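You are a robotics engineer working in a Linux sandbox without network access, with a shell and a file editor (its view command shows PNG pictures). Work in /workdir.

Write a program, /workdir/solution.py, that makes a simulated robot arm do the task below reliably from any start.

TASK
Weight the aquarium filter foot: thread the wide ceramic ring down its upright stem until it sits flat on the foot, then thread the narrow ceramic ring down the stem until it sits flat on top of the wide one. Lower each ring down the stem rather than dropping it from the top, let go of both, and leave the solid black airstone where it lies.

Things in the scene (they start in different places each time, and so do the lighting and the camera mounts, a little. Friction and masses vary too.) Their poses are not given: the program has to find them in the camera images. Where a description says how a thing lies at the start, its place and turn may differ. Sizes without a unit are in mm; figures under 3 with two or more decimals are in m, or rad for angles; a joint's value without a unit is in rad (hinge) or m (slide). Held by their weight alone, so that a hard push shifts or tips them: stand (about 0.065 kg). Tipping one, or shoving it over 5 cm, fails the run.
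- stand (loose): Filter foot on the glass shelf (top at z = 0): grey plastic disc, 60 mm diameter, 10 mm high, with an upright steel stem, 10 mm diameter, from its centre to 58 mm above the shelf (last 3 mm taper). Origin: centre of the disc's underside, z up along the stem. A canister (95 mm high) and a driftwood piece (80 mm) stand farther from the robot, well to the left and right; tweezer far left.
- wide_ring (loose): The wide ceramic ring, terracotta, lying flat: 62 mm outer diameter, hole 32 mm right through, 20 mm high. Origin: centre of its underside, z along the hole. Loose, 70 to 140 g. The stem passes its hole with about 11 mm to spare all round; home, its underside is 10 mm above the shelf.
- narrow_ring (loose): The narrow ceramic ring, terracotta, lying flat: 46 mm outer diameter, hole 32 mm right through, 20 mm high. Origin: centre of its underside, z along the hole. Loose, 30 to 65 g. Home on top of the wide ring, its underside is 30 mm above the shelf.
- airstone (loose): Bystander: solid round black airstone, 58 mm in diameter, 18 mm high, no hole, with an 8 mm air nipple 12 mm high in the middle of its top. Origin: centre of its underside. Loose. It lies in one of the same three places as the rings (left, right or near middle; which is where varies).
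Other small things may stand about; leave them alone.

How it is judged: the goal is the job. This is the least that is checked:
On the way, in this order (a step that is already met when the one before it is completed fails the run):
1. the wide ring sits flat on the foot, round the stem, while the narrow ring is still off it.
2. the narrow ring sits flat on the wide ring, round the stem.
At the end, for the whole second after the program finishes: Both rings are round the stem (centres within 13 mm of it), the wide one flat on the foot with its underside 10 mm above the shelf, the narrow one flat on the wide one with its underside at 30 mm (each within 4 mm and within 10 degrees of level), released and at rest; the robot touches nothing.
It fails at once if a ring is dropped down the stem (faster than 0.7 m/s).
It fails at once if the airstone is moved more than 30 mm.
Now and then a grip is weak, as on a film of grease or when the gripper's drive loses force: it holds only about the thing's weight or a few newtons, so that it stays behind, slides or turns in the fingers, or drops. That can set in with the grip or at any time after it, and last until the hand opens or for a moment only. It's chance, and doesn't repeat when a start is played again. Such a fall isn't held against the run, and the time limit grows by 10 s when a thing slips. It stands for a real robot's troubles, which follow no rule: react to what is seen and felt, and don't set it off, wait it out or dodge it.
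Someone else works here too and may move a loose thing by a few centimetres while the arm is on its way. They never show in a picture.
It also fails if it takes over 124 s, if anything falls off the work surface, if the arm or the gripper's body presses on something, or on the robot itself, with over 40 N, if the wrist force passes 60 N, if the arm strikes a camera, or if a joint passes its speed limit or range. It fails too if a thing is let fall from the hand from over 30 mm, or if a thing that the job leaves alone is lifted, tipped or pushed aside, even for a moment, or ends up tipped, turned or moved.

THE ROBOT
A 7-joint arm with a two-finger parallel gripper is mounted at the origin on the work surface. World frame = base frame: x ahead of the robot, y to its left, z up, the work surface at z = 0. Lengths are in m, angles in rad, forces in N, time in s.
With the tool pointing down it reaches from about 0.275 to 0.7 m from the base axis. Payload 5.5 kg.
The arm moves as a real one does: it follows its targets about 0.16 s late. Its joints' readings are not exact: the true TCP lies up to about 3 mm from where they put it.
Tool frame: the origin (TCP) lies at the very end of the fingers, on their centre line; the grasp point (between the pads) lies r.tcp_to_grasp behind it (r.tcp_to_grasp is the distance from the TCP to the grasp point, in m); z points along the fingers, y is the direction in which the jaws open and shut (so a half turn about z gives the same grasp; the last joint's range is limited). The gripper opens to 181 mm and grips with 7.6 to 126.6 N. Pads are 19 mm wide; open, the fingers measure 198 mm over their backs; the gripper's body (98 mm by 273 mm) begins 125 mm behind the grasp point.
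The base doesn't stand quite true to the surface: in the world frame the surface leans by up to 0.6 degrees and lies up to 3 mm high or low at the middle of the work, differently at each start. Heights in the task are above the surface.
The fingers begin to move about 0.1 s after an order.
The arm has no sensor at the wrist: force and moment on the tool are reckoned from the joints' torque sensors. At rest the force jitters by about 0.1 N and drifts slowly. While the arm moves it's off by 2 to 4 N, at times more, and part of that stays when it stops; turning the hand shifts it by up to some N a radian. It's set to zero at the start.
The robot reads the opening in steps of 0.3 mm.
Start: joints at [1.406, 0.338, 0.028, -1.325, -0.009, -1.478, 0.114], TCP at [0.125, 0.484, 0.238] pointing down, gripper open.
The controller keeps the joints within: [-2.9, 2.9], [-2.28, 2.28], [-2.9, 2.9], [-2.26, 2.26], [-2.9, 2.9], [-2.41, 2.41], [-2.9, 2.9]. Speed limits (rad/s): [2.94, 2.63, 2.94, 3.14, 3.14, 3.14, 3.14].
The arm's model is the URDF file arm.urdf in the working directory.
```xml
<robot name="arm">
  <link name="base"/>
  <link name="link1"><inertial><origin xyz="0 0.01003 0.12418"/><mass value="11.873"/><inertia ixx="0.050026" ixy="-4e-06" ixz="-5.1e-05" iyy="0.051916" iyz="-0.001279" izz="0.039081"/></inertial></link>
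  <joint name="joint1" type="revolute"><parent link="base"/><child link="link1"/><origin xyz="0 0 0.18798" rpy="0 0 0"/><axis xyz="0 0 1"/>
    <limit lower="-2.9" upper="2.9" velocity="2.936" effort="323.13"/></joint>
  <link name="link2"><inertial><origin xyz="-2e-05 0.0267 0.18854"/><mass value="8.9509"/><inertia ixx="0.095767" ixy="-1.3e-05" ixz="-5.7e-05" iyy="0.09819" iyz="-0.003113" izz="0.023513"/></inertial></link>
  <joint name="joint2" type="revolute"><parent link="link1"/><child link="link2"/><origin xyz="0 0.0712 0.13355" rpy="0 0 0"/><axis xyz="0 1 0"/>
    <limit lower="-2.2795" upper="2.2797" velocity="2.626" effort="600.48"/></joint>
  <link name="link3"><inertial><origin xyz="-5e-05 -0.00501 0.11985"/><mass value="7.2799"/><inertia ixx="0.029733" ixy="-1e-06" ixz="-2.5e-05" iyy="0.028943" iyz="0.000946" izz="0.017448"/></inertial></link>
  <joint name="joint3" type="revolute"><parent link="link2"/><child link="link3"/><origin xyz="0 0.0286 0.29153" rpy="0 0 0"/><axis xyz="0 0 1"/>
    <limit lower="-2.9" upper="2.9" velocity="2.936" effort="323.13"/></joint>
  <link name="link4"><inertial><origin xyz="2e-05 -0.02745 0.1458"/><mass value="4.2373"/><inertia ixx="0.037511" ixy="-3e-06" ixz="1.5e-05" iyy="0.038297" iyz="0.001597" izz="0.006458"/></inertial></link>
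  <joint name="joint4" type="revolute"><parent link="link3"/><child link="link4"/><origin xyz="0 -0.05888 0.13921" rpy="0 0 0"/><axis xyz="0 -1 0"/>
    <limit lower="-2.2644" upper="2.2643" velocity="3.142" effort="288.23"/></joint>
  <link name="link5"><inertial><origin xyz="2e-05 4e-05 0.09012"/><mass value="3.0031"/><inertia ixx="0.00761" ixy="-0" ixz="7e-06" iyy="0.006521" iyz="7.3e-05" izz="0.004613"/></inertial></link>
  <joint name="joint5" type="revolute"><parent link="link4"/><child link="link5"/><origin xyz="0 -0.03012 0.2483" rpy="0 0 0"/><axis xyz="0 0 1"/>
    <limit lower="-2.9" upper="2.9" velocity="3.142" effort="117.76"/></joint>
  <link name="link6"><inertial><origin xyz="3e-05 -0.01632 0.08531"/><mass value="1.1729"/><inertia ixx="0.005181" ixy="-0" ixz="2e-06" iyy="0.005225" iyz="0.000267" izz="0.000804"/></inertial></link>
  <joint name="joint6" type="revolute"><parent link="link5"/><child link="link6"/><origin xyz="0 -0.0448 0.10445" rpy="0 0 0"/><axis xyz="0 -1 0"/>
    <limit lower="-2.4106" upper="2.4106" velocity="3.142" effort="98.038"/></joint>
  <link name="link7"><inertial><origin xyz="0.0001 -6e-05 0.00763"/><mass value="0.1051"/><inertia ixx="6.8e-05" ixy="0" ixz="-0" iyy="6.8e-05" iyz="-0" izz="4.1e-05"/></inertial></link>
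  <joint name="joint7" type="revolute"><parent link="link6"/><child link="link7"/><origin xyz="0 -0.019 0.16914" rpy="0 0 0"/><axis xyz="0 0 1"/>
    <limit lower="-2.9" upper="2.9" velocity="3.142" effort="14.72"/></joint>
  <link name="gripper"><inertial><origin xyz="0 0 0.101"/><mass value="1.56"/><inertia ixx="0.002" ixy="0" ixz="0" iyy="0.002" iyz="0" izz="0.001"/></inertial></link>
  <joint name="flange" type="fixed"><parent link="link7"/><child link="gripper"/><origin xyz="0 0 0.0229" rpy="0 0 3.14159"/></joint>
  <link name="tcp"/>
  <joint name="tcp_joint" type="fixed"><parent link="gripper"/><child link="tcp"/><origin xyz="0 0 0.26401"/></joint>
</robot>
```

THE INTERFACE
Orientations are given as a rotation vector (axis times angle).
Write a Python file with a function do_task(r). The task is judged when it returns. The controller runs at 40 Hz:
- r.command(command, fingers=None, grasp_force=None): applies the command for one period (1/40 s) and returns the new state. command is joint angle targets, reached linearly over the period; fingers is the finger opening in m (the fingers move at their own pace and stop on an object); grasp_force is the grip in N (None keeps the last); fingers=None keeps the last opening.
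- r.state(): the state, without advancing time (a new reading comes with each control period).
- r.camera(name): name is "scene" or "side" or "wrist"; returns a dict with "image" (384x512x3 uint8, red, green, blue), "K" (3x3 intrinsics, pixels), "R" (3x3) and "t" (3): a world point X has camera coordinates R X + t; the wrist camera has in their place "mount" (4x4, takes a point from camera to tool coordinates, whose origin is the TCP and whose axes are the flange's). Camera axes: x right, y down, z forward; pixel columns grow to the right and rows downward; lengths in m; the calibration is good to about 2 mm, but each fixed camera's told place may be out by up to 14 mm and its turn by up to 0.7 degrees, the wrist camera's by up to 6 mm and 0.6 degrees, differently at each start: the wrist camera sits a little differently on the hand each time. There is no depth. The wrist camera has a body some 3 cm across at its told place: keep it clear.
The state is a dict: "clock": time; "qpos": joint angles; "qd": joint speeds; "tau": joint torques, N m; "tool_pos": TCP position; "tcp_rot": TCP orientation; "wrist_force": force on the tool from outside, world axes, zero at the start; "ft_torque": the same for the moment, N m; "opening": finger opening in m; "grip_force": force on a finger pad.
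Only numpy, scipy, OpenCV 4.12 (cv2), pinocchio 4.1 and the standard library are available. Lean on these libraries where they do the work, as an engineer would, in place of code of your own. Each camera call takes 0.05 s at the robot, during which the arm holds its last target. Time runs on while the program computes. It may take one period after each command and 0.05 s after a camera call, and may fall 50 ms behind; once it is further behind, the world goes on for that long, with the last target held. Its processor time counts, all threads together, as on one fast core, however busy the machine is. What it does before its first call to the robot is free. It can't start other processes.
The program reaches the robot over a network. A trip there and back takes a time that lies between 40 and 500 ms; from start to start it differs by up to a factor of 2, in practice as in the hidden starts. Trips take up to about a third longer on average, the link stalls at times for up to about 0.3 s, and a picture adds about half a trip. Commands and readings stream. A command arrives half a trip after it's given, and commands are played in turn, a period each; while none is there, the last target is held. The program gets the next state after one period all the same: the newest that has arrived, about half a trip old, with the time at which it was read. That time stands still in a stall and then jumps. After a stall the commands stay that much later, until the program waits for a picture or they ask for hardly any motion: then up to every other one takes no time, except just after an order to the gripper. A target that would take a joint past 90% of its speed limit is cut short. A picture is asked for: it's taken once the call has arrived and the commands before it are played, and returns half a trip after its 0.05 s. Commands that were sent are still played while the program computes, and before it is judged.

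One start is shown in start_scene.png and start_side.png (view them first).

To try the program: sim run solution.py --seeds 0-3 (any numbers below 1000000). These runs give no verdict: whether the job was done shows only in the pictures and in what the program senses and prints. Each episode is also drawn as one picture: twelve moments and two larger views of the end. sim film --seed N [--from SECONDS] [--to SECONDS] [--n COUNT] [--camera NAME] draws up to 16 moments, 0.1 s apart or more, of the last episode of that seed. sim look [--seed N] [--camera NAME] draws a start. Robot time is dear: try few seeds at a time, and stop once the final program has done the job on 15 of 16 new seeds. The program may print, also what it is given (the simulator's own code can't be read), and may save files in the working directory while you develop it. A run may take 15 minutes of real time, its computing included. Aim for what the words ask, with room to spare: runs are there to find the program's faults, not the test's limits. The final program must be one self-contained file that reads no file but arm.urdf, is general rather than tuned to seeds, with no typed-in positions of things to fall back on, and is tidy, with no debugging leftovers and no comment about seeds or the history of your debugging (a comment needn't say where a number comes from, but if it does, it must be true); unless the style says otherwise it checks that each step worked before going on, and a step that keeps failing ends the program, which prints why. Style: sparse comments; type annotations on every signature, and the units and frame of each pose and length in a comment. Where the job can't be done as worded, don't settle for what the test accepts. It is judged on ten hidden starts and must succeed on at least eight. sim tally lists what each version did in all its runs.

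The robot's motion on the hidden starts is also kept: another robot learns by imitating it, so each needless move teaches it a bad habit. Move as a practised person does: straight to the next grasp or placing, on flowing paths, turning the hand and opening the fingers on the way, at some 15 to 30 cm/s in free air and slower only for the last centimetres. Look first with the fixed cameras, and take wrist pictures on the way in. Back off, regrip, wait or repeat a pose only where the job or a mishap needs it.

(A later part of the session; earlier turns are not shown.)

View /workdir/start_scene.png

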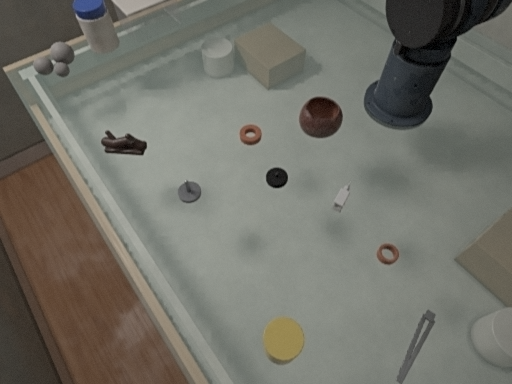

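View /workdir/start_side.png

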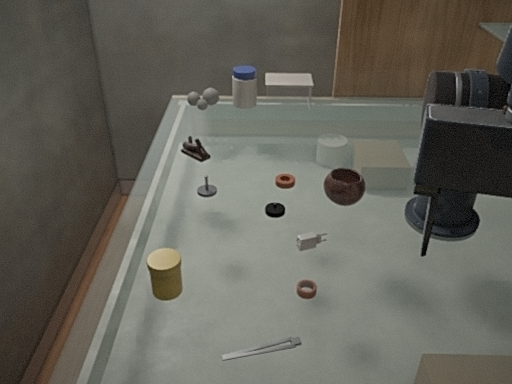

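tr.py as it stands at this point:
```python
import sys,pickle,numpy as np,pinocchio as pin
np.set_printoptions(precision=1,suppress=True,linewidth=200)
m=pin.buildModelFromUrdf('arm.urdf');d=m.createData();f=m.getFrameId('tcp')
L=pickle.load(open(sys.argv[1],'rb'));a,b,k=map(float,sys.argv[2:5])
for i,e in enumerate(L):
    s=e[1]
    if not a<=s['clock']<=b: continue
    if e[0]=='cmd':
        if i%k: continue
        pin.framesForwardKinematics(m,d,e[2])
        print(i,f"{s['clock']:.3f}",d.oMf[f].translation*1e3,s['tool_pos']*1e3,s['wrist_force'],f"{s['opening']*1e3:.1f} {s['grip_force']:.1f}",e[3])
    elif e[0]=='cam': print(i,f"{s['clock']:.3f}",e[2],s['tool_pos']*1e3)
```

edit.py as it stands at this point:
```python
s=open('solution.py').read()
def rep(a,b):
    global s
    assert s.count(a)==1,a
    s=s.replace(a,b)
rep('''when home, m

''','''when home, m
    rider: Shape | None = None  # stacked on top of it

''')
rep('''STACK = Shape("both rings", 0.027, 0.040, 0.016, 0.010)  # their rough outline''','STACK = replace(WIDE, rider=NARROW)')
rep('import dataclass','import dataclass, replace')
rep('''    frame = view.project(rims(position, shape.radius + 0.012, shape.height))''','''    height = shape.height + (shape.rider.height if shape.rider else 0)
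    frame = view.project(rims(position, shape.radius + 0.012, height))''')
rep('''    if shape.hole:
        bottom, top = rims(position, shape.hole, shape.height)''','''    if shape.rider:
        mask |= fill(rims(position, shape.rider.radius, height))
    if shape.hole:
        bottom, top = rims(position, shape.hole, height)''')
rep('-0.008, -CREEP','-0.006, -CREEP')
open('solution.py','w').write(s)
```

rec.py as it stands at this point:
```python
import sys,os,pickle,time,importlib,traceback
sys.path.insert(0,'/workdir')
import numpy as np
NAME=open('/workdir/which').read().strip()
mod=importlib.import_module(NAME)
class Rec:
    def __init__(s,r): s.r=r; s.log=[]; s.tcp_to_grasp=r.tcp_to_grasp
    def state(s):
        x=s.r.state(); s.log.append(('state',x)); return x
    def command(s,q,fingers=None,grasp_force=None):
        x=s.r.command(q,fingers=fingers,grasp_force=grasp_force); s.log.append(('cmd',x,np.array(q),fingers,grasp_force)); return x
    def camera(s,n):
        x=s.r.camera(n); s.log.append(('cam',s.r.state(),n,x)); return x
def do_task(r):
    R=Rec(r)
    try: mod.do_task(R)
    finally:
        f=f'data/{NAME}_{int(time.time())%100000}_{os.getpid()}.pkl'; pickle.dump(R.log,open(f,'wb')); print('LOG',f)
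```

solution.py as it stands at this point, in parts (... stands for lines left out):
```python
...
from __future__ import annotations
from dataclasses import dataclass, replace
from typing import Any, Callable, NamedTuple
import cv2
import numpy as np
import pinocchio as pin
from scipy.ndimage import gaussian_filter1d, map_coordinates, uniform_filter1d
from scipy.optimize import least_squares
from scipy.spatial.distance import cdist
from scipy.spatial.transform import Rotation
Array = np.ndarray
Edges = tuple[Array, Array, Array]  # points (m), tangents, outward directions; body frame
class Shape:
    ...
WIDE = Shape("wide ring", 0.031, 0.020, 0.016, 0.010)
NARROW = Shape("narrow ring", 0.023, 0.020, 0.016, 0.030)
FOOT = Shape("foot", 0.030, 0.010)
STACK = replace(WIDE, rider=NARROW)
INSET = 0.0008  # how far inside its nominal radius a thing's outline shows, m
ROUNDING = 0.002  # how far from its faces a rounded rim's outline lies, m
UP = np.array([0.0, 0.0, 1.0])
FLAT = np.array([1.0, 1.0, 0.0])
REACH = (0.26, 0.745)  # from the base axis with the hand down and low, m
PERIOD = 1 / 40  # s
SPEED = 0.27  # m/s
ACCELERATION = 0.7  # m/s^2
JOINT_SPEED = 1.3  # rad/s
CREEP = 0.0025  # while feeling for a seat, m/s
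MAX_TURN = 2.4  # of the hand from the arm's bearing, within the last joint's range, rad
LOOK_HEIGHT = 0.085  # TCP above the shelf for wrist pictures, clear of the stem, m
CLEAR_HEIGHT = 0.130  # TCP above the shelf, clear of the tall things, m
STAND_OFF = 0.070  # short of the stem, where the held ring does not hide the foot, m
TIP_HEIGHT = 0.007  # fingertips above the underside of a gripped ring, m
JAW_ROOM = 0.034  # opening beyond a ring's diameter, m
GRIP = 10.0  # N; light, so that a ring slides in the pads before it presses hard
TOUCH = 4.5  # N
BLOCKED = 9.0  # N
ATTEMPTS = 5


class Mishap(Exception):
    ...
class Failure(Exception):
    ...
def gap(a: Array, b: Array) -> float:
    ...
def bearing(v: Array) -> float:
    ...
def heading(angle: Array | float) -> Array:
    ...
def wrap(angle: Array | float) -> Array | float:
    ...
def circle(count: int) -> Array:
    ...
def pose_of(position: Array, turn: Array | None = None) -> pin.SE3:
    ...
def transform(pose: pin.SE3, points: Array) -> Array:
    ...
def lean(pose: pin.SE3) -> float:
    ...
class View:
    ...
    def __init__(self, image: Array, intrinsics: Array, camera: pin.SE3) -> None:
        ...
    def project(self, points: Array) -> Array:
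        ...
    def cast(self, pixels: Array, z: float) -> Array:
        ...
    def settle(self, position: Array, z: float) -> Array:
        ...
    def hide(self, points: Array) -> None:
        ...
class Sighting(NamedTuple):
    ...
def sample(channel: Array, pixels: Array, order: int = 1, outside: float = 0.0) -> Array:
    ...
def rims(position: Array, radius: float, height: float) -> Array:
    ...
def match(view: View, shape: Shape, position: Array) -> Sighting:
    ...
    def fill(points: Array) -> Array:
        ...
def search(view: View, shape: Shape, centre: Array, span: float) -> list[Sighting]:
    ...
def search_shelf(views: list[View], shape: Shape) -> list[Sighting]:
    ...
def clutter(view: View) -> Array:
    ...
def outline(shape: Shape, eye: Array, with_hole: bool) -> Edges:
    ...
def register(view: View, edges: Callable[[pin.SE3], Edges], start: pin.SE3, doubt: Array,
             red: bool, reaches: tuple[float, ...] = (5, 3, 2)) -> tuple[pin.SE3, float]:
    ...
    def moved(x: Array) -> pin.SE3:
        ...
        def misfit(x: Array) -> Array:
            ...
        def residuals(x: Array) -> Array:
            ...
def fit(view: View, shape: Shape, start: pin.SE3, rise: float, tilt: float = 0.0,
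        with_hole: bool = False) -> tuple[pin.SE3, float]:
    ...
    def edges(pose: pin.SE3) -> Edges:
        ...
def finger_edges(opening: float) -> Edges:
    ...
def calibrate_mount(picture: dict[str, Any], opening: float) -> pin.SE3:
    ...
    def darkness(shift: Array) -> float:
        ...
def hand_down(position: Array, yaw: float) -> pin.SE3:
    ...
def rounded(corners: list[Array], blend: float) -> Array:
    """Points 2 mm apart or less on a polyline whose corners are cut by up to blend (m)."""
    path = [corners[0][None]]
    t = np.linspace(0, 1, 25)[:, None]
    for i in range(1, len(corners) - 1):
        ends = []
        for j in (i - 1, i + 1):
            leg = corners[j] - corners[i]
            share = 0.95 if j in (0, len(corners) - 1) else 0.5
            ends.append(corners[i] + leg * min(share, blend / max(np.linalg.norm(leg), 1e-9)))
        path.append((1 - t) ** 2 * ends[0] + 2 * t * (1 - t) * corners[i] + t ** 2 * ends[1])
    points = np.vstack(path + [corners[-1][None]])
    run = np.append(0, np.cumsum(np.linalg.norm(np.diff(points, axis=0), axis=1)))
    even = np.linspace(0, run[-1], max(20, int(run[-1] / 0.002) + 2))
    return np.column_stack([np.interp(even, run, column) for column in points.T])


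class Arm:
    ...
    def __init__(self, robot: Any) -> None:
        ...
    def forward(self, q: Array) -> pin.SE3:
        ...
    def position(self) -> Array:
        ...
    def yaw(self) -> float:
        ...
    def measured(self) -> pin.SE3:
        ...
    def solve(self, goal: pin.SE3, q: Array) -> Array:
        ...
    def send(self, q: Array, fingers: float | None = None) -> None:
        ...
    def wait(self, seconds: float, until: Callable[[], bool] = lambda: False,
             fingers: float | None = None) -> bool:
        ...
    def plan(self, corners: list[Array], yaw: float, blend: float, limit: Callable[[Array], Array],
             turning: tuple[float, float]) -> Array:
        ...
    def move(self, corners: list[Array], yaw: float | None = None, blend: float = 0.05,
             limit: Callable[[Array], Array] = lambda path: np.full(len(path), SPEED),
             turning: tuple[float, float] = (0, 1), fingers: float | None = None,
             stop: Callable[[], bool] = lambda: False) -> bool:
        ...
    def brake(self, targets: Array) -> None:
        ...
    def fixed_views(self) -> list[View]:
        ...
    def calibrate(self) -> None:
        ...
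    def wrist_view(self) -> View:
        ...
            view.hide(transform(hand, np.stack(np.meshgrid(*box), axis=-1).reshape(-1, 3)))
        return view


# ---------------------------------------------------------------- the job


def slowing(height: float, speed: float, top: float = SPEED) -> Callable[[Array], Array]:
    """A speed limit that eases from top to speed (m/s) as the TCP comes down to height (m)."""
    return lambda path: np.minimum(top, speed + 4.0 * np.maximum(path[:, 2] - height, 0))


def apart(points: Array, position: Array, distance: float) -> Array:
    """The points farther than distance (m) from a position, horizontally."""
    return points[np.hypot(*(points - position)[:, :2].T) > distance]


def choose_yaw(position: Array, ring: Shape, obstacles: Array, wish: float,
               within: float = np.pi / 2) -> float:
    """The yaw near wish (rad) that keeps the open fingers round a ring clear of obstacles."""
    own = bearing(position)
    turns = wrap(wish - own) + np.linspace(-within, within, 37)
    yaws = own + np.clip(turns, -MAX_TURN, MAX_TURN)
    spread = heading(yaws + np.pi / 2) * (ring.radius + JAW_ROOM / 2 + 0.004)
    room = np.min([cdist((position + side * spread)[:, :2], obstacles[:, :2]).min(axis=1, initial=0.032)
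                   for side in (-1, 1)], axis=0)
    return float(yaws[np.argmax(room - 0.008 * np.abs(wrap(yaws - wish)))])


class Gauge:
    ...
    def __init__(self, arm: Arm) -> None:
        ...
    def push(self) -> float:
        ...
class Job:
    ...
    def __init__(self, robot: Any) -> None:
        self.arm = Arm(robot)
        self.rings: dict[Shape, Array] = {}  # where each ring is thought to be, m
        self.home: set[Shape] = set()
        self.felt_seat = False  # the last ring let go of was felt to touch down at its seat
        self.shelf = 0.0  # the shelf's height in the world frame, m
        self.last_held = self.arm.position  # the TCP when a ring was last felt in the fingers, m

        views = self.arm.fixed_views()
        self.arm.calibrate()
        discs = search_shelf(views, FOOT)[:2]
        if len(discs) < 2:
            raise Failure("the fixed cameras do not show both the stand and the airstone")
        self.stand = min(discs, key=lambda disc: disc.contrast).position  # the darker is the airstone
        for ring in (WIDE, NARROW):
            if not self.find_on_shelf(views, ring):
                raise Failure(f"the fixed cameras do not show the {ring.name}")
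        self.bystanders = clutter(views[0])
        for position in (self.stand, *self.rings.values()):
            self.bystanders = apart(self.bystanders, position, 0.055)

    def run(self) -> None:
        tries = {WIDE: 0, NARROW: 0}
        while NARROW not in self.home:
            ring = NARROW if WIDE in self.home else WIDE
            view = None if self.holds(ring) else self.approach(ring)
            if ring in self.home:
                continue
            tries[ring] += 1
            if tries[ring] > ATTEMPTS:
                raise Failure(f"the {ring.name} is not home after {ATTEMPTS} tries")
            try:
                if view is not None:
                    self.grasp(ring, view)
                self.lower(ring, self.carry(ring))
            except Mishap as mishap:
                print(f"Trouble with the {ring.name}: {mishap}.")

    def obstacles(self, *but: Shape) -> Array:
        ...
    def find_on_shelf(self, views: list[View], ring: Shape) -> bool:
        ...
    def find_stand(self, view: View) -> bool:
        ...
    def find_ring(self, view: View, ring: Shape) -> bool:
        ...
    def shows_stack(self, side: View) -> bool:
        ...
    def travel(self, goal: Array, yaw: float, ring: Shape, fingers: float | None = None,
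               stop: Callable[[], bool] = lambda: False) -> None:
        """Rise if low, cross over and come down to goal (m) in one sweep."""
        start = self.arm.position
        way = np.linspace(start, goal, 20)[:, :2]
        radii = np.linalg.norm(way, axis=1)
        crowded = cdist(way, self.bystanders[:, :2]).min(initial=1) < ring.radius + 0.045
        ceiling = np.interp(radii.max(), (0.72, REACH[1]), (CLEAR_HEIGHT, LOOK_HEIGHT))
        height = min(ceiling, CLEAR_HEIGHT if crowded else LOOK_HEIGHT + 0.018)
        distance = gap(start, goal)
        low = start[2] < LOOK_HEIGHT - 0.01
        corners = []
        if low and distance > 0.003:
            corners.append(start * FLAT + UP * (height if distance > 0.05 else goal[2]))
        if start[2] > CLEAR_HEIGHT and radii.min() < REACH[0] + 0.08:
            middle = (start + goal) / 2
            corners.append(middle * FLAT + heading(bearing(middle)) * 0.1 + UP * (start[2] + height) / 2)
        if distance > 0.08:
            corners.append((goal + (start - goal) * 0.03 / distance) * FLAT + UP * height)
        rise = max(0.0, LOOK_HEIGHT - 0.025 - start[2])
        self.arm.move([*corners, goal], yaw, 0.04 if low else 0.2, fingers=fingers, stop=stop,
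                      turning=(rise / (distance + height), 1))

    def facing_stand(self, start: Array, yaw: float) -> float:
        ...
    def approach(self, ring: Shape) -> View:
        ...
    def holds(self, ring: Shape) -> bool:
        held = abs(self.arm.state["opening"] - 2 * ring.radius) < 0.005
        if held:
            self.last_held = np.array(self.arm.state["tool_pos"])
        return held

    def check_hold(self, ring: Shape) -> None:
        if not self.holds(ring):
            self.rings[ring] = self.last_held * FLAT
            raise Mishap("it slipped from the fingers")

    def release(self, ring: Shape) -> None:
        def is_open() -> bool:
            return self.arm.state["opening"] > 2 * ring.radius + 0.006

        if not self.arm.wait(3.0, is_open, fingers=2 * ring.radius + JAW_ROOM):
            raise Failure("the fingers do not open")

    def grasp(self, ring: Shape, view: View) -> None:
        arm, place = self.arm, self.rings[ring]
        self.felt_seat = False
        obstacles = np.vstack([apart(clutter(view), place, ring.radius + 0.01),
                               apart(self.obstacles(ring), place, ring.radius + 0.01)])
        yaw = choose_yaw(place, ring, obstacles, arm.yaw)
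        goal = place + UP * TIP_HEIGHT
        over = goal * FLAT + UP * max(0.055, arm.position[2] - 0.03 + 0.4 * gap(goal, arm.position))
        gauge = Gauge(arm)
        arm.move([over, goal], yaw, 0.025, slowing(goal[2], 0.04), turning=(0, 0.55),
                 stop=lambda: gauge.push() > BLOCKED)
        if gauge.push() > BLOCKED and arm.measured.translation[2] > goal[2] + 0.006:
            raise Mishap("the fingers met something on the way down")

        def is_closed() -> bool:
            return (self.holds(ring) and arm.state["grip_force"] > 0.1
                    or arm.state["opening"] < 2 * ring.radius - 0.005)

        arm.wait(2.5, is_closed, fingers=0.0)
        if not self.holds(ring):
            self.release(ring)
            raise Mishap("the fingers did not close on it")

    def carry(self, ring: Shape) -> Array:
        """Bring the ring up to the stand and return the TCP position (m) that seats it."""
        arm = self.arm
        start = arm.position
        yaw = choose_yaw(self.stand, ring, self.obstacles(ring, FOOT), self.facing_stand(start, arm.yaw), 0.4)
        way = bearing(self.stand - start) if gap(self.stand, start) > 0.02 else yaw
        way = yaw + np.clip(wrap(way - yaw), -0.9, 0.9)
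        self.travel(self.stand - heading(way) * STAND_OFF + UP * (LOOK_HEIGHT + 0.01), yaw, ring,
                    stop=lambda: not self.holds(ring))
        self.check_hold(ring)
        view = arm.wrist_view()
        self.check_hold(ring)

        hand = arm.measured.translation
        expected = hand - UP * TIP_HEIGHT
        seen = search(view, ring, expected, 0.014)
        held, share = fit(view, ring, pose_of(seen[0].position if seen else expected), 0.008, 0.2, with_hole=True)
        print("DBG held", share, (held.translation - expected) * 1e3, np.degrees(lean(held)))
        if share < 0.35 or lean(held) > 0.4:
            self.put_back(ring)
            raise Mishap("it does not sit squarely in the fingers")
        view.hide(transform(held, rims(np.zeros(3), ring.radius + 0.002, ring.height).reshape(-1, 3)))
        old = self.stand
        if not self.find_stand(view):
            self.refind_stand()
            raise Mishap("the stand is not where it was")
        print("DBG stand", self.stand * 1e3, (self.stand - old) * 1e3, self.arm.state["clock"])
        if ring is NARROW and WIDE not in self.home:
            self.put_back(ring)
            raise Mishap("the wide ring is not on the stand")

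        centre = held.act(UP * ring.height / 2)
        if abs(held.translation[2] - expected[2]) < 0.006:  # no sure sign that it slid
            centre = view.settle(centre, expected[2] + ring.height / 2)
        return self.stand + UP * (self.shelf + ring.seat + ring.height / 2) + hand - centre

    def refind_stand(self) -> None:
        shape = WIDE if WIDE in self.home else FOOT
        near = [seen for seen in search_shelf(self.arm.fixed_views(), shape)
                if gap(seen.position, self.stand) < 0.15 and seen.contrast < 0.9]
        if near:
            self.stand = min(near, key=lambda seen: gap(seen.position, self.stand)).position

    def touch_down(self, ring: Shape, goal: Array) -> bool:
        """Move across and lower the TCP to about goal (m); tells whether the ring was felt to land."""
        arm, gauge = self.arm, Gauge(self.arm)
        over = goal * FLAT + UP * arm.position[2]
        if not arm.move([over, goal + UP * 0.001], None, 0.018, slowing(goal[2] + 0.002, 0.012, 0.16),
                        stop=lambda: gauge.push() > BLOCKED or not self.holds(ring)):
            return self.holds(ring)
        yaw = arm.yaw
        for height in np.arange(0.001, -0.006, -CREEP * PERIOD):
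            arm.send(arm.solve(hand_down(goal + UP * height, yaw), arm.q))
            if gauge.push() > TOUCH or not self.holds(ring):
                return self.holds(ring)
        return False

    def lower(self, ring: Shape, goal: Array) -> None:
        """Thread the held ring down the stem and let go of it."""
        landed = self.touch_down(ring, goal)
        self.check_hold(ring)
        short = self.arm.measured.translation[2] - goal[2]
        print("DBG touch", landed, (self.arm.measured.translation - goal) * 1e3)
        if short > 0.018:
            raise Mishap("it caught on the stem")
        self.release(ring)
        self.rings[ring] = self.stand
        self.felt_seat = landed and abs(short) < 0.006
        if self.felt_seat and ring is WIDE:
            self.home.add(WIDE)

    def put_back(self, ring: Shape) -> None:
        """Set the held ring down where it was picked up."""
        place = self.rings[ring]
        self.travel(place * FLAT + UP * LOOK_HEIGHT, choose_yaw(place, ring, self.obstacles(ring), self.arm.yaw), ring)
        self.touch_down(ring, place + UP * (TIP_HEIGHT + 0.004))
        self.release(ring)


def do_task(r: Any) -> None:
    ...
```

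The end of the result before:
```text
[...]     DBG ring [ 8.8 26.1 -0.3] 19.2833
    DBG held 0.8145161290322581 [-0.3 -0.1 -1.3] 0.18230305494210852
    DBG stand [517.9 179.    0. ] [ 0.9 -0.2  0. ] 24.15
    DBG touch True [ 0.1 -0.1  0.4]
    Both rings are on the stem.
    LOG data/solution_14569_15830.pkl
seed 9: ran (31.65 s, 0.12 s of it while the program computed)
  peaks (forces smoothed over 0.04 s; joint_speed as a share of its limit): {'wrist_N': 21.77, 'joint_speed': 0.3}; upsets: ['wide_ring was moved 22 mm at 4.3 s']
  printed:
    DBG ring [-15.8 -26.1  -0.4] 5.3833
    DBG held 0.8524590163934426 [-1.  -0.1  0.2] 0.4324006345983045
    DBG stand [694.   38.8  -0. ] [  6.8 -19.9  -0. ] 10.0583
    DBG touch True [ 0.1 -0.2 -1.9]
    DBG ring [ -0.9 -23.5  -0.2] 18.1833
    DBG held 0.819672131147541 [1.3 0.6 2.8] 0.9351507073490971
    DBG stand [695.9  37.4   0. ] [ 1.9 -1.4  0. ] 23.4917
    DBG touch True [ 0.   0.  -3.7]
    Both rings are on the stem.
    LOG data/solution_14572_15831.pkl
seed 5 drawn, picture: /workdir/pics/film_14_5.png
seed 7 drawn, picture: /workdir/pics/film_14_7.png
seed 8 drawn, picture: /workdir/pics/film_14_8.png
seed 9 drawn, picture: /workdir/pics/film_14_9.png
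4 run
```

```bash
cd /workdir; cat > plot.py <<'E'
import sys,pickle,cv2,numpy as np
from scipy.spatial.transform import Rotation as Ro
rows=[]
for f in sys.argv[1:]:
    L=pickle.load(open(f,'rb')); S={e[1]['clock']:e[1] for e in L}; t=np.array(list(S)); S=list(S.values())
    P=np.array([s['tool_pos'] for s in S]); X=Ro.from_rotvec([s['tcp_rot'] for s in S]).as_matrix()[:,:,0]; yaw=np.unwrap(np.arctan2(X[:,1],X[:,0]))
    v=np.r_[0,np.linalg.norm(np.diff(P,axis=0),axis=1)/np.diff(t)]; F=np.array([s['wrist_force'][2] for s in S]); op=np.array([s['opening'] for s in S])
    c=[e for e in L if e[0]=='cam'][0][3]; H=c['K']@np.c_[c['R'],c['t']]@np.array([[0,-.002,.85],[-.002,0,.5],[0,0,.01],[0,0,1]])
    a=cv2.warpPerspective(c['image'][...,::-1],H,(500,380),flags=cv2.WARP_INVERSE_MAP|1)
    cv2.polylines(a,[np.c_[(.5-P[:,1])/.002,(.85-P[:,0])/.002].astype('i4')],False,(0,0,255))
    b=np.full((380,1300,3),255,'u1'); T=max(32,t[-1])
    for y,col in((P[:,2]*1400,(0,0,255)),(v*1000,(255,0,0)),(yaw*80+180,(0,160,0)),(F*6+30,(0,0,0)),(op*1400,(200,0,200))):
        cv2.polylines(b,[np.c_[t/T*1300,375-y].astype('i4')],False,col)
    for k in range(0,int(T),2): cv2.putText(b,str(k),(int(k/T*1300),12),0,.35,(0,0,0))
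    rows.append(np.hstack([a,b]))
cv2.imwrite('m.png',np.vstack(rows))
E
python3 plot.py data/solution_145{66,68,69,72}_*; python3 tr.py data/solution_14569_15830.pkl 6.1 6.3 3; python3 tr.py data/solution_14572_15831.pkl 4.2 4.4 3
```

View /workdir/m.png

```text
138 6.108 [ 455.2 -196.8   87.1] [415.1 -36.7 149.9] [-0.   1.3 -0.1] 96.1 0.0 None
141 6.183 [ 455.7 -197.8   85.4] [419.  -55.9 146.3] [-0.9  3.8 -1.9] 96.1 0.0 None
144 6.300 [ 455.8 -198.1   85. ] [425.  -85.4 139.8] [-0.8  5.4  1.8] 96.1 0.0 None
84 4.258 [413.6 200.8  88. ] [329.7 286.1 157.9] [-0.6 -0.6 -0.6] 96.1 0.0 None
87 4.333 [414.8 199.6  85.7] [343.2 272.9 150.8] [-2.6 -0.8 -0.3] 96.1 0.0 None
```

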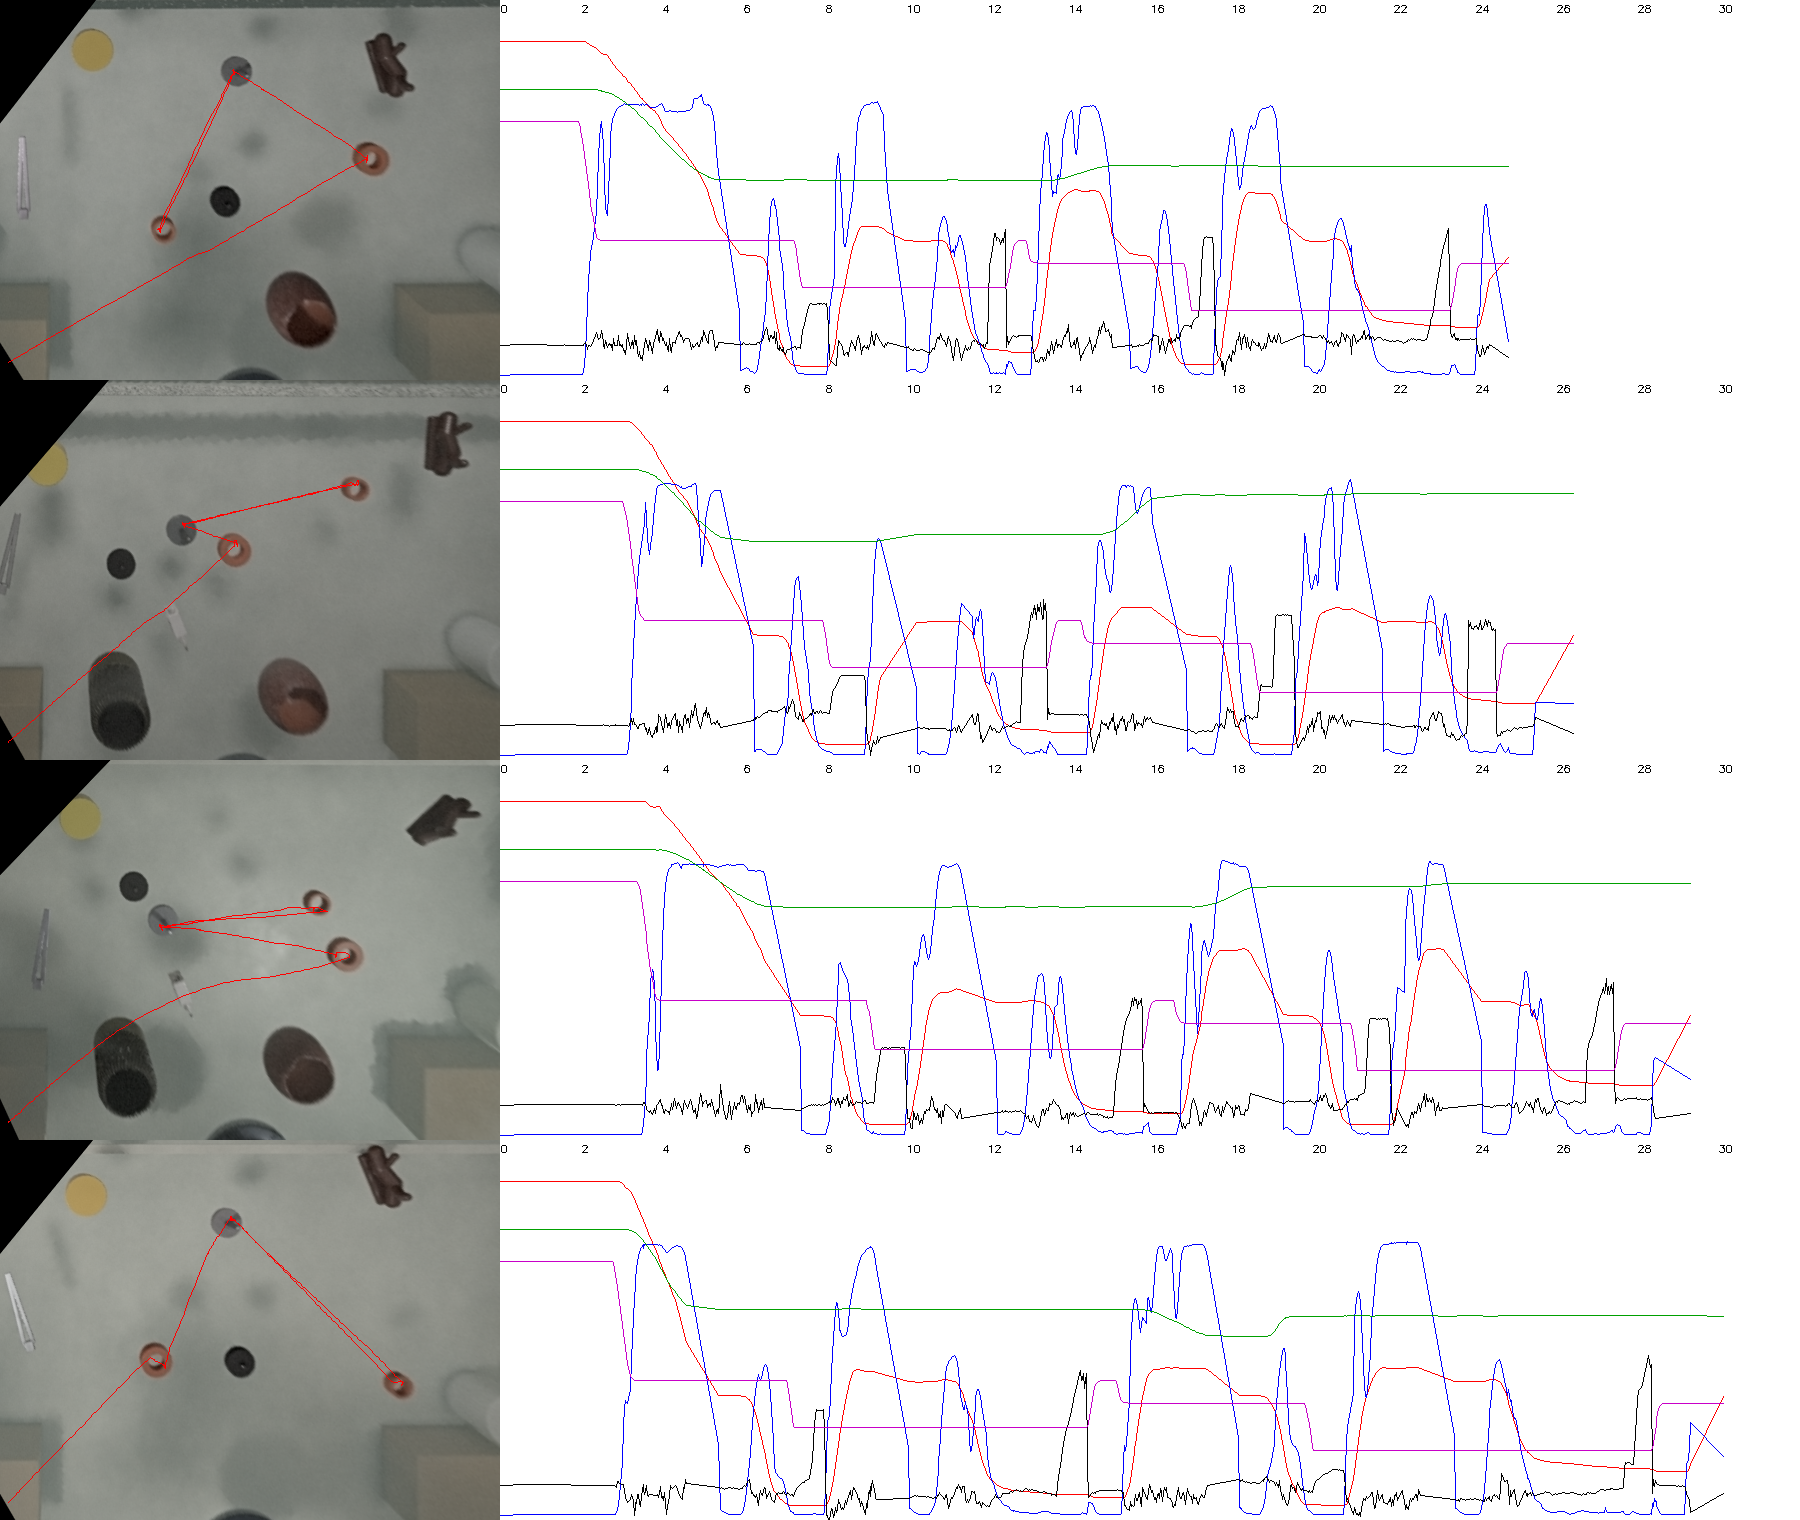

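```bash
cd /workdir; cat > edit.py <<'E'
s=open('solution.py').read()
def rep(a,b):
    global s
    assert s.count(a)==1,a
    s=s.replace(a,b)
rep('''    """Points 2 mm apart or less on a polyline whose corners are cut by up to blend (m)."""''','''    """Points up to 2 mm apart on a polyline with its corners cut by blend (m), more on level legs."""''')
rep('''            ends.append(corners[i] + leg * min(share, blend / max(np.linalg.norm(leg), 1e-9)))''','''            length = max(np.linalg.norm(leg * (0.45, 0.45, 1)), 1e-9)
            ends.append(corners[i] + leg * min(share, blend / length))''')
rep('0.04 if low else 0.2,','0.04 if low else 0.1,')
rep('''        obstacles = np.vstack([apart(clutter(view), place, ring.radius + 0.01),
                               apart(self.obstacles(ring), place, ring.radius + 0.01)])
        yaw = choose_yaw(place, ring, obstacles, arm.yaw)
''','''        known = self.obstacles(ring)
        behind_hand = known[sample(view.hidden, view.project(known), 0) > 0]
        obstacles = apart(np.vstack([clutter(view), behind_hand]), place, ring.radius + 0.01)
        yaw = choose_yaw(place, ring, obstacles, arm.yaw, 0.022)
''')
rep('''wish: float,
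               within: float = np.pi / 2) -> float:
    """The yaw near wish (rad) that keeps the open fingers round a ring clear of obstacles."""''','''wish: float,
               enough: float = 0.032, within: float = np.pi / 2) -> float:
    """The yaw near wish (rad) that leaves enough room (m) round the open fingertips."""''')
rep('initial=0.032','initial=enough')
rep('''self.obstacles(ring, FOOT), self.facing_stand(start, arm.yaw), 0.4)''','''self.obstacles(ring, FOOT),
                         self.facing_stand(start, arm.yaw), 0.025, 0.4)''')
open('solution.py','w').write(s)
E
python3 edit.py; cat > inj.py <<'E'
import sys,os,glob,json
sys.path.insert(0,'/workdir')
import numpy as np, solution as S, pinocchio as pin
def do_task(r):
    for f in sorted(glob.glob('queue/*.json')):
        try: os.rename(f,f+'.t'); plan=json.load(open(f+'.t')); break
        except OSError: pass
    print('PLAN',plan)
    job={}; old=S.Job.carry
    def carry(self,ring): job['j']=self; job['ring']=ring; job['start']=self.arm.position; return old(self,ring)
    S.Job.carry=carry
    cmd=r.command; st={'n':0}
    def command(q,fingers=None,grasp_force=None):
        if fingers: st['n']=0; job.pop('ring',None)
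        if st['n']:
            st['n']-=1
            if not st['n']: fingers=0.
        elif 'ring' in job and job['ring'].name in plan:
            j=job['j']; p=j.arm.position; kind,val=plan[job['ring'].name]
            if {'lift':p[2]>val,'far':S.gap(p,job['start'])>val,'near':S.gap(p,j.stand)<val,'down':S.gap(p,j.stand)<.01 and p[2]<val}[kind]:
                del plan[job['ring'].name]; fingers=2*job['ring'].radius+.003; st['n']=8; print('INJECT',kind,j.arm.state['clock'])
        return cmd(q,fingers=fingers,grasp_force=grasp_force)
    r.command=command
    S.do_task(r)
E
mkdir -p queue; q(){ echo "{\"wide ring\":[\"$2\",$3],\"narrow ring\":[\"$4\",$5]}" > queue/$1.json; }; q a lift 0 far 0.04; q b far 0.04 down 0.07; q c down 0.08 near 0.04; q d near 0.045 lift 0; echo inj > which; sim run rec.py --seeds 10-13
```

```text
seed 10: stopped at 30.08 s: the force at the wrist passed 60 N (30.08 s, 0.13 s of it while the program computed)
  peaks (forces smoothed over 0.04 s; joint_speed as a share of its limit): {'wrist_N': 60.05, 'joint_speed': 0.38}
  printed:
    PLAN {'wide ring': ['far', 0.04], 'narrow ring': ['down', 0.07]}
    DBG ring [  2.3 -18.4   0.7] 6.5917
    INJECT far 9.0167
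    Trouble with the wide ring: it slipped from the fingers.
    DBG ring [-29.7 -26.8   0.3] 12.3417
    DBG held 0.8536585365853658 [-0.2  0.2 -0.3] 0.9506705420634727
    DBG stand [705.3  41.8   0. ] [  1.5 -12.9   0. ] 17.275
    DBG touch True [ 0.   0.2 -0.6]
    DBG ring [ -1.7 -11.3   1. ] 23.725
    DBG held 0.8145161290322581 [1.  0.4 1.1] 0.6479713133199955
    DBG stand [707.2  41.8   0. ] [ 1.9 -0.   0. ] 27.9333
    INJECT down 28.675
    Trouble with the narrow ring: it slipped from the fingers.
    LOG data/inj_14640_19757.pkl
seed 11: ran (37.6 s, 0.13 s of it while the program computed)
  peaks (forces smoothed over 0.04 s; joint_speed as a share of its limit): {'wrist_N': 19.03, 'joint_speed': 0.23}
  printed:
    PLAN {'wide ring': ['lift', 0], 'narrow ring': ['far', 0.04]}
    DBG ring [ 0.3  7.2 -1.9] 5.9417
    INJECT lift 7.675
    Trouble with the wide ring: it slipped from the fingers.
    DBG ring [ -2.8 -11.   -2.1] 10.9583
    DBG held 0.8387096774193549 [-0.5  0.5 -2.8] 0.9717562793116487
    DBG stand [ 504.4 -110.3   -0. ] [-1.4  8.2 -0. ] 15.1083
    DBG touch True [ 0.2 -0.1  1.3]
    DBG ring [-2.5  8.4 -2.4] 21.125
    INJECT far 23.6833
    Trouble with the narrow ring: it slipped from the fingers.
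    DBG ring [-20.5  31.6  -1.9] 26.7083
    DBG held 0.8114754098360656 [-0.2  0.3 -1.9] 1.780083391809661
    DBG stand [ 505.5 -110.3    0. ] [ 1.1 -0.   0. ] 31.075
    DBG touch True [ 0.2 -0.   1.3]
    Both rings are on the stem.
    LOG data/inj_14651_19758.pkl
seed 12: stopped at 14.51 s: the force at the wrist passed 60 N (14.51 s, 0.12 s of it while the program computed)
  peaks (forces smoothed over 0.04 s; joint_speed as a share of its limit): {'wrist_N': 61.9, 'joint_speed': 0.2}
  printed:
    PLAN {'wide ring': ['near', 0.045], 'narrow ring': ['lift', 0]}
    DBG ring [-2.5  2.7  0.6] 5.4
    Trouble with the wide ring: it slipped from the fingers.
    DBG ring [ 2.2 -1.2  0.4] 9.55
    DBG held 0.8467741935483871 [-0.5  0.5 -5.1] 1.6591262239629652
    DBG stand [576.3 -14.3   0. ] [-6.1 -0.9  0. ] 13.125
    INJECT near 13.425
    LOG data/inj_14635_19759.pkl
seed 13: stopped at 17.45 s: the force at the wrist passed 60 N (17.45 s, 0.12 s of it while the program computed)
  peaks (forces smoothed over 0.04 s; joint_speed as a share of its limit): {'wrist_N': 61.52, 'joint_speed': 0.26}; upsets: ['wide_ring was moved 32 mm at 4.2 s']
  printed:
    PLAN {'wide ring': ['down', 0.08], 'narrow ring': ['near', 0.04]}
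    DBG ring [ -9.4 -22.9   0.2] 5.5833
    Trouble with the wide ring: it slipped from the fingers.
    DBG ring [ 1.5  0.7 -0.4] 10.6583
    DBG held 0.8467741935483871 [-0.3  0.2  0.5] 0.18151149351693346
    DBG stand [702.7  39.2  -0. ] [ 9.5 -0.1 -0. ] 15.425
    INJECT down 16.125
    LOG data/inj_14634_19762.pkl
seed 10 drawn, picture: /workdir/pics/film_18_10.png
seed 11 drawn, picture: /workdir/pics/film_18_11.png
seed 12 drawn, picture: /workdir/pics/film_18_12.png
seed 13 drawn, picture: /workdir/pics/film_18_13.png
4 run
```

```bash
cd /workdir; python3 tr.py data/inj_14640_19757.pkl 28.9 31 2; python3 tr.py data/inj_14635_19759.pkl 6.5 8.6 3;  python3 tr.py data/inj_14635_19759.pkl 13.8 15 2; sim film --seed 12 --from 13.4 --to 14.5 --n 12 --camera wrist
```

```text
938 28.925 [706.5  41.5  56.4] [647.1  44.1  96.8] [-2.1  0.9 -1.1] 44.7 10.0 None
940 28.975 [706.5  41.5  52.9] [653.1  43.9  97.2] [-1.8  0.8  0. ] 44.7 10.0 None
942 29.025 [706.5  41.5  50. ] [660.2  43.7  97.4] [-0.6  0.8 -0.1] 44.7 10.0 None
944 29.075 [706.5  41.5  47.6] [667.7  43.4  97. ] [-0.3 -0.2 -1.5] 44.7 10.0 None
946 29.117 [706.5  41.5  45.7] [674.2  43.2  96.2] [-1.1 -0.9 -0.3] 44.7 10.0 None
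948 29.150 [706.5  41.5  44.1] [679.4  42.9  95.3] [-1.3 -0.2  0.8] 44.7 10.0 None
950 29.150 [706.5  41.5  42.9] [679.4  42.9  95.3] [-1.3 -0.2  0.8] 44.7 10.0 None
952 29.250 [706.5  41.5  41.8] [693.8  42.3  90. ] [0.8 0.7 1. ] 44.7 10.0 None
954 29.300 [706.5  41.5  41.1] [699.3  42.1  85.4] [0.9 0.3 1.6] 44.7 10.0 None
956 29.350 [706.5  41.5  40.5] [702.7  41.8  79.7] [ 1.4 -0.4 -0.4] 44.7 10.0 None
958 29.400 [706.5  41.5  40.1] [702.3  41.3  73.4] [-1.1  0.   0.5] 45.0 0.8 None
960 29.458 [706.5  41.5  39.7] [704.6  41.5  68.3] [-1.1  0.4  0. ] 47.7 0.0 None
962 29.508 [706.5  41.5  39.3] [707.4  41.8  65.2] [0.7 1.3 1.4] 48.6 0.0 None
964 29.558 [706.5  41.5  39.1] [708.3  42.   62.1] [-0.3  1.8  1. ] 48.9 0.0 None
966 29.600 [706.5  41.5  39. ] [708.1  42.   59.4] [-0.8  0.6  1. ] 48.6 0.0 None
968 29.650 [706.5  41.5  39. ] [707.7  42.1  56.2] [-1.5  0.2  1.1] 42.9 0.0 None
970 29.700 [706.5  41.5  39. ] [707.5  42.   53.2] [-1.3  0.7  0.6] 33.7 0.0 0.08
972 29.750 [706.6  41.5  39.5] [707.4  41.7  50.5] [-1.1 -0.8 -0.1] 23.7 0.0 None
974 29.825 [706.6  41.5  40.8] [708.1  41.9  47.9] [-2.5 11.  57.5] 14.9 28.5 None
174 6.583 [551.4  97.8   7.6] [552.8  95.9  17.7] [-1.4 -0.3  0.2] 96.1 0.0 None
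177 6.658 [551.4  97.8   7.6] [552.2  96.6  12.9] [-0.8  0.2  1. ] 96.1 0.0 None
180 6.733 [551.4  97.8   7.6] [551.9  97.1  10.2] [-0.7  0.6  1.8] 96.1 0.0 None
183 6.808 [551.4  97.8   7.6] [552.   97.5   9.1] [-0.3  0.5  2.8] 96.1 0.0 None
186 6.883 [551.4  97.8   7.6] [552.2  97.8   8.7] [-0.6  0.5  2.2] 94.5 0.0 None
189 6.975 [551.4  97.8   7.6] [552.1  98.    8.5] [0.1 0.7 2.6] 79.3 0.0 None
192 7.025 [551.4  97.8   7.6] [552.   98.    8.4] [0.4 1.  2.8] 69.0 0.0 None
195 7.100 [551.4  97.8   7.6] [552.   98.    8.2] [1.3 1.9 7.5] 62.6 10.0 None
198 7.175 [551.4  97.8   8.2] [552.   98.    8.2] [1.4 2.1 9.1] 62.6 10.0 None
201 7.250 [551.4  97.8  10.6] [552.   98.    8.2] [1.5 2.2 9.3] 62.6 10.0 None
204 7.325 [551.5  97.8  16.4] [551.8  97.9   8.1] [-0.6  1.1  2.5] 62.9 2.2 None
207 7.400 [551.5  97.8  26.2] [551.8  97.9   7.9] [-0.1  1.1  2.7] 62.9 1.9 None
210 7.500 [551.5  97.8  39.9] [551.7  97.9   7.7] [-0.2  0.9  2.8] 62.9 1.9 None
213 7.558 [551.7  97.2  56.2] [551.7  97.9   7.7] [-0.2  0.8  2.7] 62.9 1.9 None
216 7.633 [552.5  94.2  71.6] [551.6  97.9   7.7] [-0.1  0.8  2.8] 62.9 1.9 None
219 7.708 [554.4  87.3  83.2] [551.6  97.9   7.7] [-0.2  0.8  2.8] 62.9 1.9 None
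222 7.783 [557.3  77.2  90.4] [549.3  97.2   8. ] [0.9 1.8 1.1] 62.6 1.9 None
225 7.858 [560.1  66.9  93.8] [544.4  95.7  11.5] [-1.4  0.4 -1.4] 60.5 2.6 None
228 7.933 [562.2  59.4  94.8] [544.7  95.5  21.9] [-0.6  0.4 -1.5] 55.6 0.0 None
231 7.992 [563.   56.3  95. ] [546.5  95.7  33.2] [-1.4  1.3  0.5] 30.4 0.0 None
234 7.992 [563.1  55.9  95. ] [546.5  95.7  33.2] [-1.4  1.3  0.5] 30.4 0.0 None
237 8.058 [562.9  56.4  94.9] [547.9  95.8  47.4] [-2.4  0.7  0.9] 8.2 0.0 None
240 8.133 [561.9  58.5  94.3] [549.6  94.8  62.8] [-1.4  3.  -0.2] 1.8 0.0 None
243 8.283 [559.4  63.6  93. ] [554.9  82.2  84.6] [-2.5  1.5  0.9] 0.6 0.0 None
246 8.350 [555.4  72.   90.9] [557.2  75.4  88.9] [-3.1  1.4 -0.7] 0.6 0.0 None
249 8.425 [550.8  81.5  88.5] [558.7  68.5  91.3] [-1.7  1.7 -0.2] 0.6 0.0 None
252 8.550 [547.1  89.2  86.6] [561.8  59.2  94.3] [-1.   3.1 -0.7] 0.6 0.0 None
416 13.808 [575.3 -13.   79.2] [561.2  49.5  95.2] [-3.1  6.2 -0.2] 60.2 10.0 None
418 13.858 [575.6 -14.1  72.6] [562.   45.9  95.2] [-3.   5.4 -0.4] 60.2 10.0 None
420 13.908 [575.6 -14.3  65.1] [563.2  40.9  95.2] [-2.5  4.6  1.4] 60.2 10.0 None
422 13.950 [575.6 -14.3  57.4] [564.5  35.7  95.2] [-1.7  3.1  1.8] 61.1 0.0 None
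424 14.000 [575.6 -14.3  50.4] [566.2  28.6  95. ] [-2.1  2.2  1.4] 63.5 0.0 None
426 14.050 [575.6 -14.3  44.3] [568.   20.9  94.7] [-2.2  3.3  0.9] 64.4 0.0 None
428 14.108 [575.6 -14.3  39.2] [570.1  11.9  93.6] [0.1 2.3 2.2] 64.8 0.0 None
430 14.158 [575.6 -14.3  35.1] [571.    4.4  92. ] [-2.1  2.2  1.5] 63.2 0.0 None
432 14.208 [575.6 -14.3  31.7] [571.   -2.3  89.3] [-2.3  1.1  1.3] 56.2 0.0 None
434 14.208 [575.6 -14.3  29.5] [571.   -2.3  89.3] [-2.3  1.1  1.3] 56.2 0.0 None
436 14.208 [575.6 -14.3  28.5] [571.   -2.3  89.3] [-2.3  1.1  1.3] 56.2 0.0 None
picture: /workdir/pics/part_0_12.png
```

```bash
cd /workdir; cat > edit.py <<'E'
s=open('solution.py').read()
def rep(a,b):
    global s
    assert s.count(a)==1,a
    s=s.replace(a,b)
def cut(a,b,new):
    global s
    i=s.index(a); j=s.index(b,i); s=s[:i]+new+s[j:]
rep('CREEP = 0.0025  # while feeling for a seat, m/s\n','CREEP = 0.0065  # m/s; where a contact may come before the late readings can tell of it\n')
rep('GRIP = 10.0','SQUEEZE = 0.008  # jaw target inside a ring\'s diameter, so that emptied jaws still miss the stem, m\nGRIP = 10.0')
cut('def slowing','def apart','''def by_height(heights: list[float], speeds: list[float]) -> Callable[[Array], Array]:
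    """A speed limit (m/s) interpolated over the TCP's height (m)."""
    return lambda path: np.interp(path[:, 2], heights, speeds)


''')
rep('slowing(goal[2], 0.04), turning=(0, 0.55),\n                 stop','by_height([goal[2], goal[2] + 0.06], [0.04, SPEED]),\n                 turning=(0, 0.55), stop')
rep('''        self.felt_seat = False  # the last''','''        self.gripped = False
        self.felt_seat = False  # the last''')
rep('None if self.holds(ring) else','None if self.gripped else')
rep('''        held = abs(self.arm.state["opening"] - 2 * ring.radius) < 0.005''','''        held = abs(self.arm.state["opening"] - 2 * ring.radius) < SQUEEZE * 0.55''')
rep('''            self.rings[ring] = self.last_held * FLAT
''','''            self.gripped = False
            self.rings[ring] = self.last_held * FLAT
''')
rep('''        if not self.arm.wait(3.0, is_open''','''        self.gripped = False
        if not self.arm.wait(3.0, is_open''')
cut('        def is_closed','    def carry','''        def is_closed() -> bool:
            return (self.holds(ring) and arm.state["grip_force"] > 0.1
                    or arm.state["opening"] < 2 * ring.radius - SQUEEZE * 0.75)

        def is_firm() -> bool:
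            return arm.state["grip_force"] > GRIP / 2

        for _ in range(2):
            arm.wait(2.5, is_closed, fingers=2 * ring.radius - SQUEEZE)
            self.gripped = (is_firm() or arm.wait(0.3, is_firm)) and self.holds(ring)
            if self.gripped:
                return
            weak = self.holds(ring)
            self.release(ring)
            if not weak:
                break
            print(f"The grip on the {ring.name} is weak.")
        raise Mishap("the fingers did not get hold of it")

''')
cut('    def touch_down','    def lower','''    def touch_down(self, ring: Shape, goal: Array, floor: float) -> bool:
        """Move across and lower the ring onto the height floor (m), with the TCP at about goal (m).

        Tells whether it was felt to land. The hand creeps from the level of the landed
        ring's top on, where the fingertips would meet a ring that had slipped from them.
        """
        arm, gauge = self.arm, Gauge(self.arm)
        slow = max(floor + ring.height + 0.002, goal[2] + 0.005)
        limit = by_height([goal[2] + 0.001, goal[2] + 0.004, slow, slow + 0.035], [CREEP / 2, CREEP, CREEP, 0.17])

        def stop() -> bool:
            return gauge.push() > (TOUCH if arm.state["tool_pos"][2] < slow else BLOCKED) or not self.holds(ring)

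        return not arm.move([goal * FLAT + UP * arm.position[2], goal - UP * 0.006], None, 0.018, limit, stop=stop)

''')
rep('self.touch_down(ring, goal)','self.touch_down(ring, goal, self.shelf + ring.seat)')
rep('(TIP_HEIGHT + 0.004))','(TIP_HEIGHT + 0.004), place[2])')
open('solution.py','w').write(s)
E
python3 edit.py; sed -i "s/if not st\['n'\]: fingers=0\./if not st['n']: fingers=2*job['ring'].radius-S.SQUEEZE/; s/if fingers: st/if fingers and fingers>.07: st/; s/st\['n'\]=8/st['n']=6/" inj.py;  q(){ echo "{\"wide ring\":[\"$2\",$3],\"narrow ring\":[\"$4\",$5]}" > queue/$1.json; }; q e down 0.04 down 0.07; q f near 0.03 down 0.056; q g down 0.08 near 0.04; q h near 0.05 near 0.02; sim run rec.py --seeds 10-13
```

```text
seed 10: ran (35.42 s, 0.19 s of it while the program computed)
  peaks (forces smoothed over 0.04 s; joint_speed as a share of its limit): {'wrist_N': 16.25, 'joint_speed': 0.39}
  printed:
    PLAN {'wide ring': ['down', 0.08], 'narrow ring': ['near', 0.04]}
    DBG ring [  2.2 -18.5   0.7] 6.5917
    DBG held 0.8548387096774194 [-2.5  0.2 -0.8] 1.3184170652564993
    DBG stand [705.9  43.2   0. ] [  2.1 -11.5   0. ] 11.4833
    INJECT down 12.1083
    Trouble with the wide ring: it slipped from the fingers.
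    DBG ring [ -2.5 -12.5   0.6] 17.3333
    DBG held 0.8225806451612904 [1.9 0.5 1.6] 0.6058715958030526
    DBG stand [709.4  54.4   0. ] [ 0.9 -0.1  0. ] 21.5833
    INJECT near 21.9833
    Trouble with the narrow ring: it slipped from the fingers.
    DBG stack 0.9604863524436951 0.888698399066925
    DBG stack 0.9555487632751465 0.8855413198471069
    DBG stack 0.9582008719444275 0.8861832618713379
    DBG stack 0.9555169343948364 0.8837224245071411
    Stopped: the narrow ring is nowhere to be seen lying flat.
    LOG data/inj_14767_24521.pkl
seed 11: stopped at 36.72 s: the force at the wrist passed 60 N (36.72 s, 0.12 s of it while the program computed)
  peaks (forces smoothed over 0.04 s; joint_speed as a share of its limit): {'wrist_N': 62.1, 'joint_speed': 0.41}
  printed:
    PLAN {'wide ring': ['near', 0.05], 'narrow ring': ['near', 0.02]}
    DBG ring [ 0.4  7.1 -1.8] 5.9417
    Trouble with the wide ring: it slipped from the fingers.
    DBG ring [-3.6  0.3 -1.8] 10.675
    DBG held 0.8225806451612904 [-0.8  0.6 -2.9] 1.2913033108333218
    DBG stand [ 504.4 -111.4   -0. ] [-1.4  7.2 -0. ] 14.825
    INJECT near 15.0667
    Trouble with the wide ring: it slipped from the fingers.
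    DBG ring [-9.1 32.   3. ] 18.2917
    DBG held 0.8559322033898306 [ 1.3 -3.6 -0.9] 11.120817585253421
    DBG stand [ 504.6 -110.2   -0. ] [ 3.9 -1.2  0. ] 22.0667
    DBG touch True [ 0.1 -0.   0.4]
    DBG ring [-2.4  8.7 -2. ] 30.6083
    DBG held 0.7398373983739838 [ 0.5  0.  -1.4] 1.4096548326428207
    DBG stand [ 504.7 -109.1    0. ] [0.1 1.1 0. ] 35.1
    INJECT near 35.625
    LOG data/inj_14776_24522.pkl
seed 12: ran (34.43 s, 0.17 s of it while the program computed)
  peaks (forces smoothed over 0.04 s; joint_speed as a share of its limit): {'wrist_N': 21.68, 'joint_speed': 0.37}
  printed:
    PLAN {'wide ring': ['down', 0.04], 'narrow ring': ['down', 0.07]}
    DBG ring [-2.5  2.7  0.6] 5.4
    DBG held 0.8524590163934426 [-1.8  1.3 -0.8] 1.1465283059826978
    DBG stand [576.6 -14.4   0. ] [-5.8 -0.9  0. ] 8.9667
    INJECT down 10.0083
    Trouble with the wide ring: it slipped from the fingers.
    DBG ring [-9.3  3.6 -0.1] 14.2083
    Trouble with the narrow ring: it slipped from the fingers.
    DBG ring [ 2.3 -0.6  0.3] 18.3583
    DBG held 0.8064516129032258 [0.5 0.1 0.2] 1.5762416294746957
    DBG stand [583.   -3.2   0. ] [1.4 1.7 0. ] 21.8083
    INJECT down 22.5583
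    Trouble with the narrow ring: it slipped from the fingers.
    Stopped: the narrow ring is nowhere to be seen lying flat.
    LOG data/inj_14773_24524.pkl
seed 13: ran (55.58 s, 0.19 s of it while the program computed)
  peaks (forces smoothed over 0.04 s; joint_speed as a share of its limit): {'wrist_N': 18.77, 'joint_speed': 0.3}; upsets: ['wide_ring was moved 32 mm at 4.2 s']
  printed:
    PLAN {'wide ring': ['near', 0.03], 'narrow ring': ['down', 0.056]}
    DBG ring [ -9.4 -22.9   0.2] 5.5833
    DBG held 0.8548387096774194 [-1.5 -0.3 -0.1] 0.13545064782008404
    DBG stand [702.4  40.1   0. ] [9.3 0.8 0. ] 10.5
    INJECT near 10.95
    Trouble with the wide ring: it slipped from the fingers.
    DBG ring [ 7.8  7.6 -0.5] 17.3917
    Trouble with the wide ring: it slipped from the fingers.
    DBG ring [-5.4 -0.4 -0.7] 22.6417
    DBG held 0.8373983739837398 [-1.6  0.1 -1.4] 0.48533148478677485
    DBG stand [700.4  37.4  -0. ] [ 3.  -4.2 -0. ] 26.4
    DBG touch True [ 0.5 -0.1 -0.2]
    DBG ring [ 8.2  1.4 -1.3] 35.4417
    DBG held 0.8145161290322581 [0.1 0.4 0.5] 0.8361003225840636
    DBG stand [701.9  36.4   0. ] [ 1.5 -1.   0. ] 40.3167
    INJECT down 41.2417
    Trouble with the narrow ring: it slipped from the fingers.
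    Stopped: the narrow ring is nowhere to be seen lying flat.
    LOG data/inj_14781_24523.pkl
seed 10 drawn, picture: /workdir/pics/film_22_10.png
seed 11 drawn, picture: /workdir/pics/film_22_11.png
seed 12 drawn, picture: /workdir/pics/film_22_12.png
seed 13 drawn, picture: /workdir/pics/film_22_13.png
4 run
```

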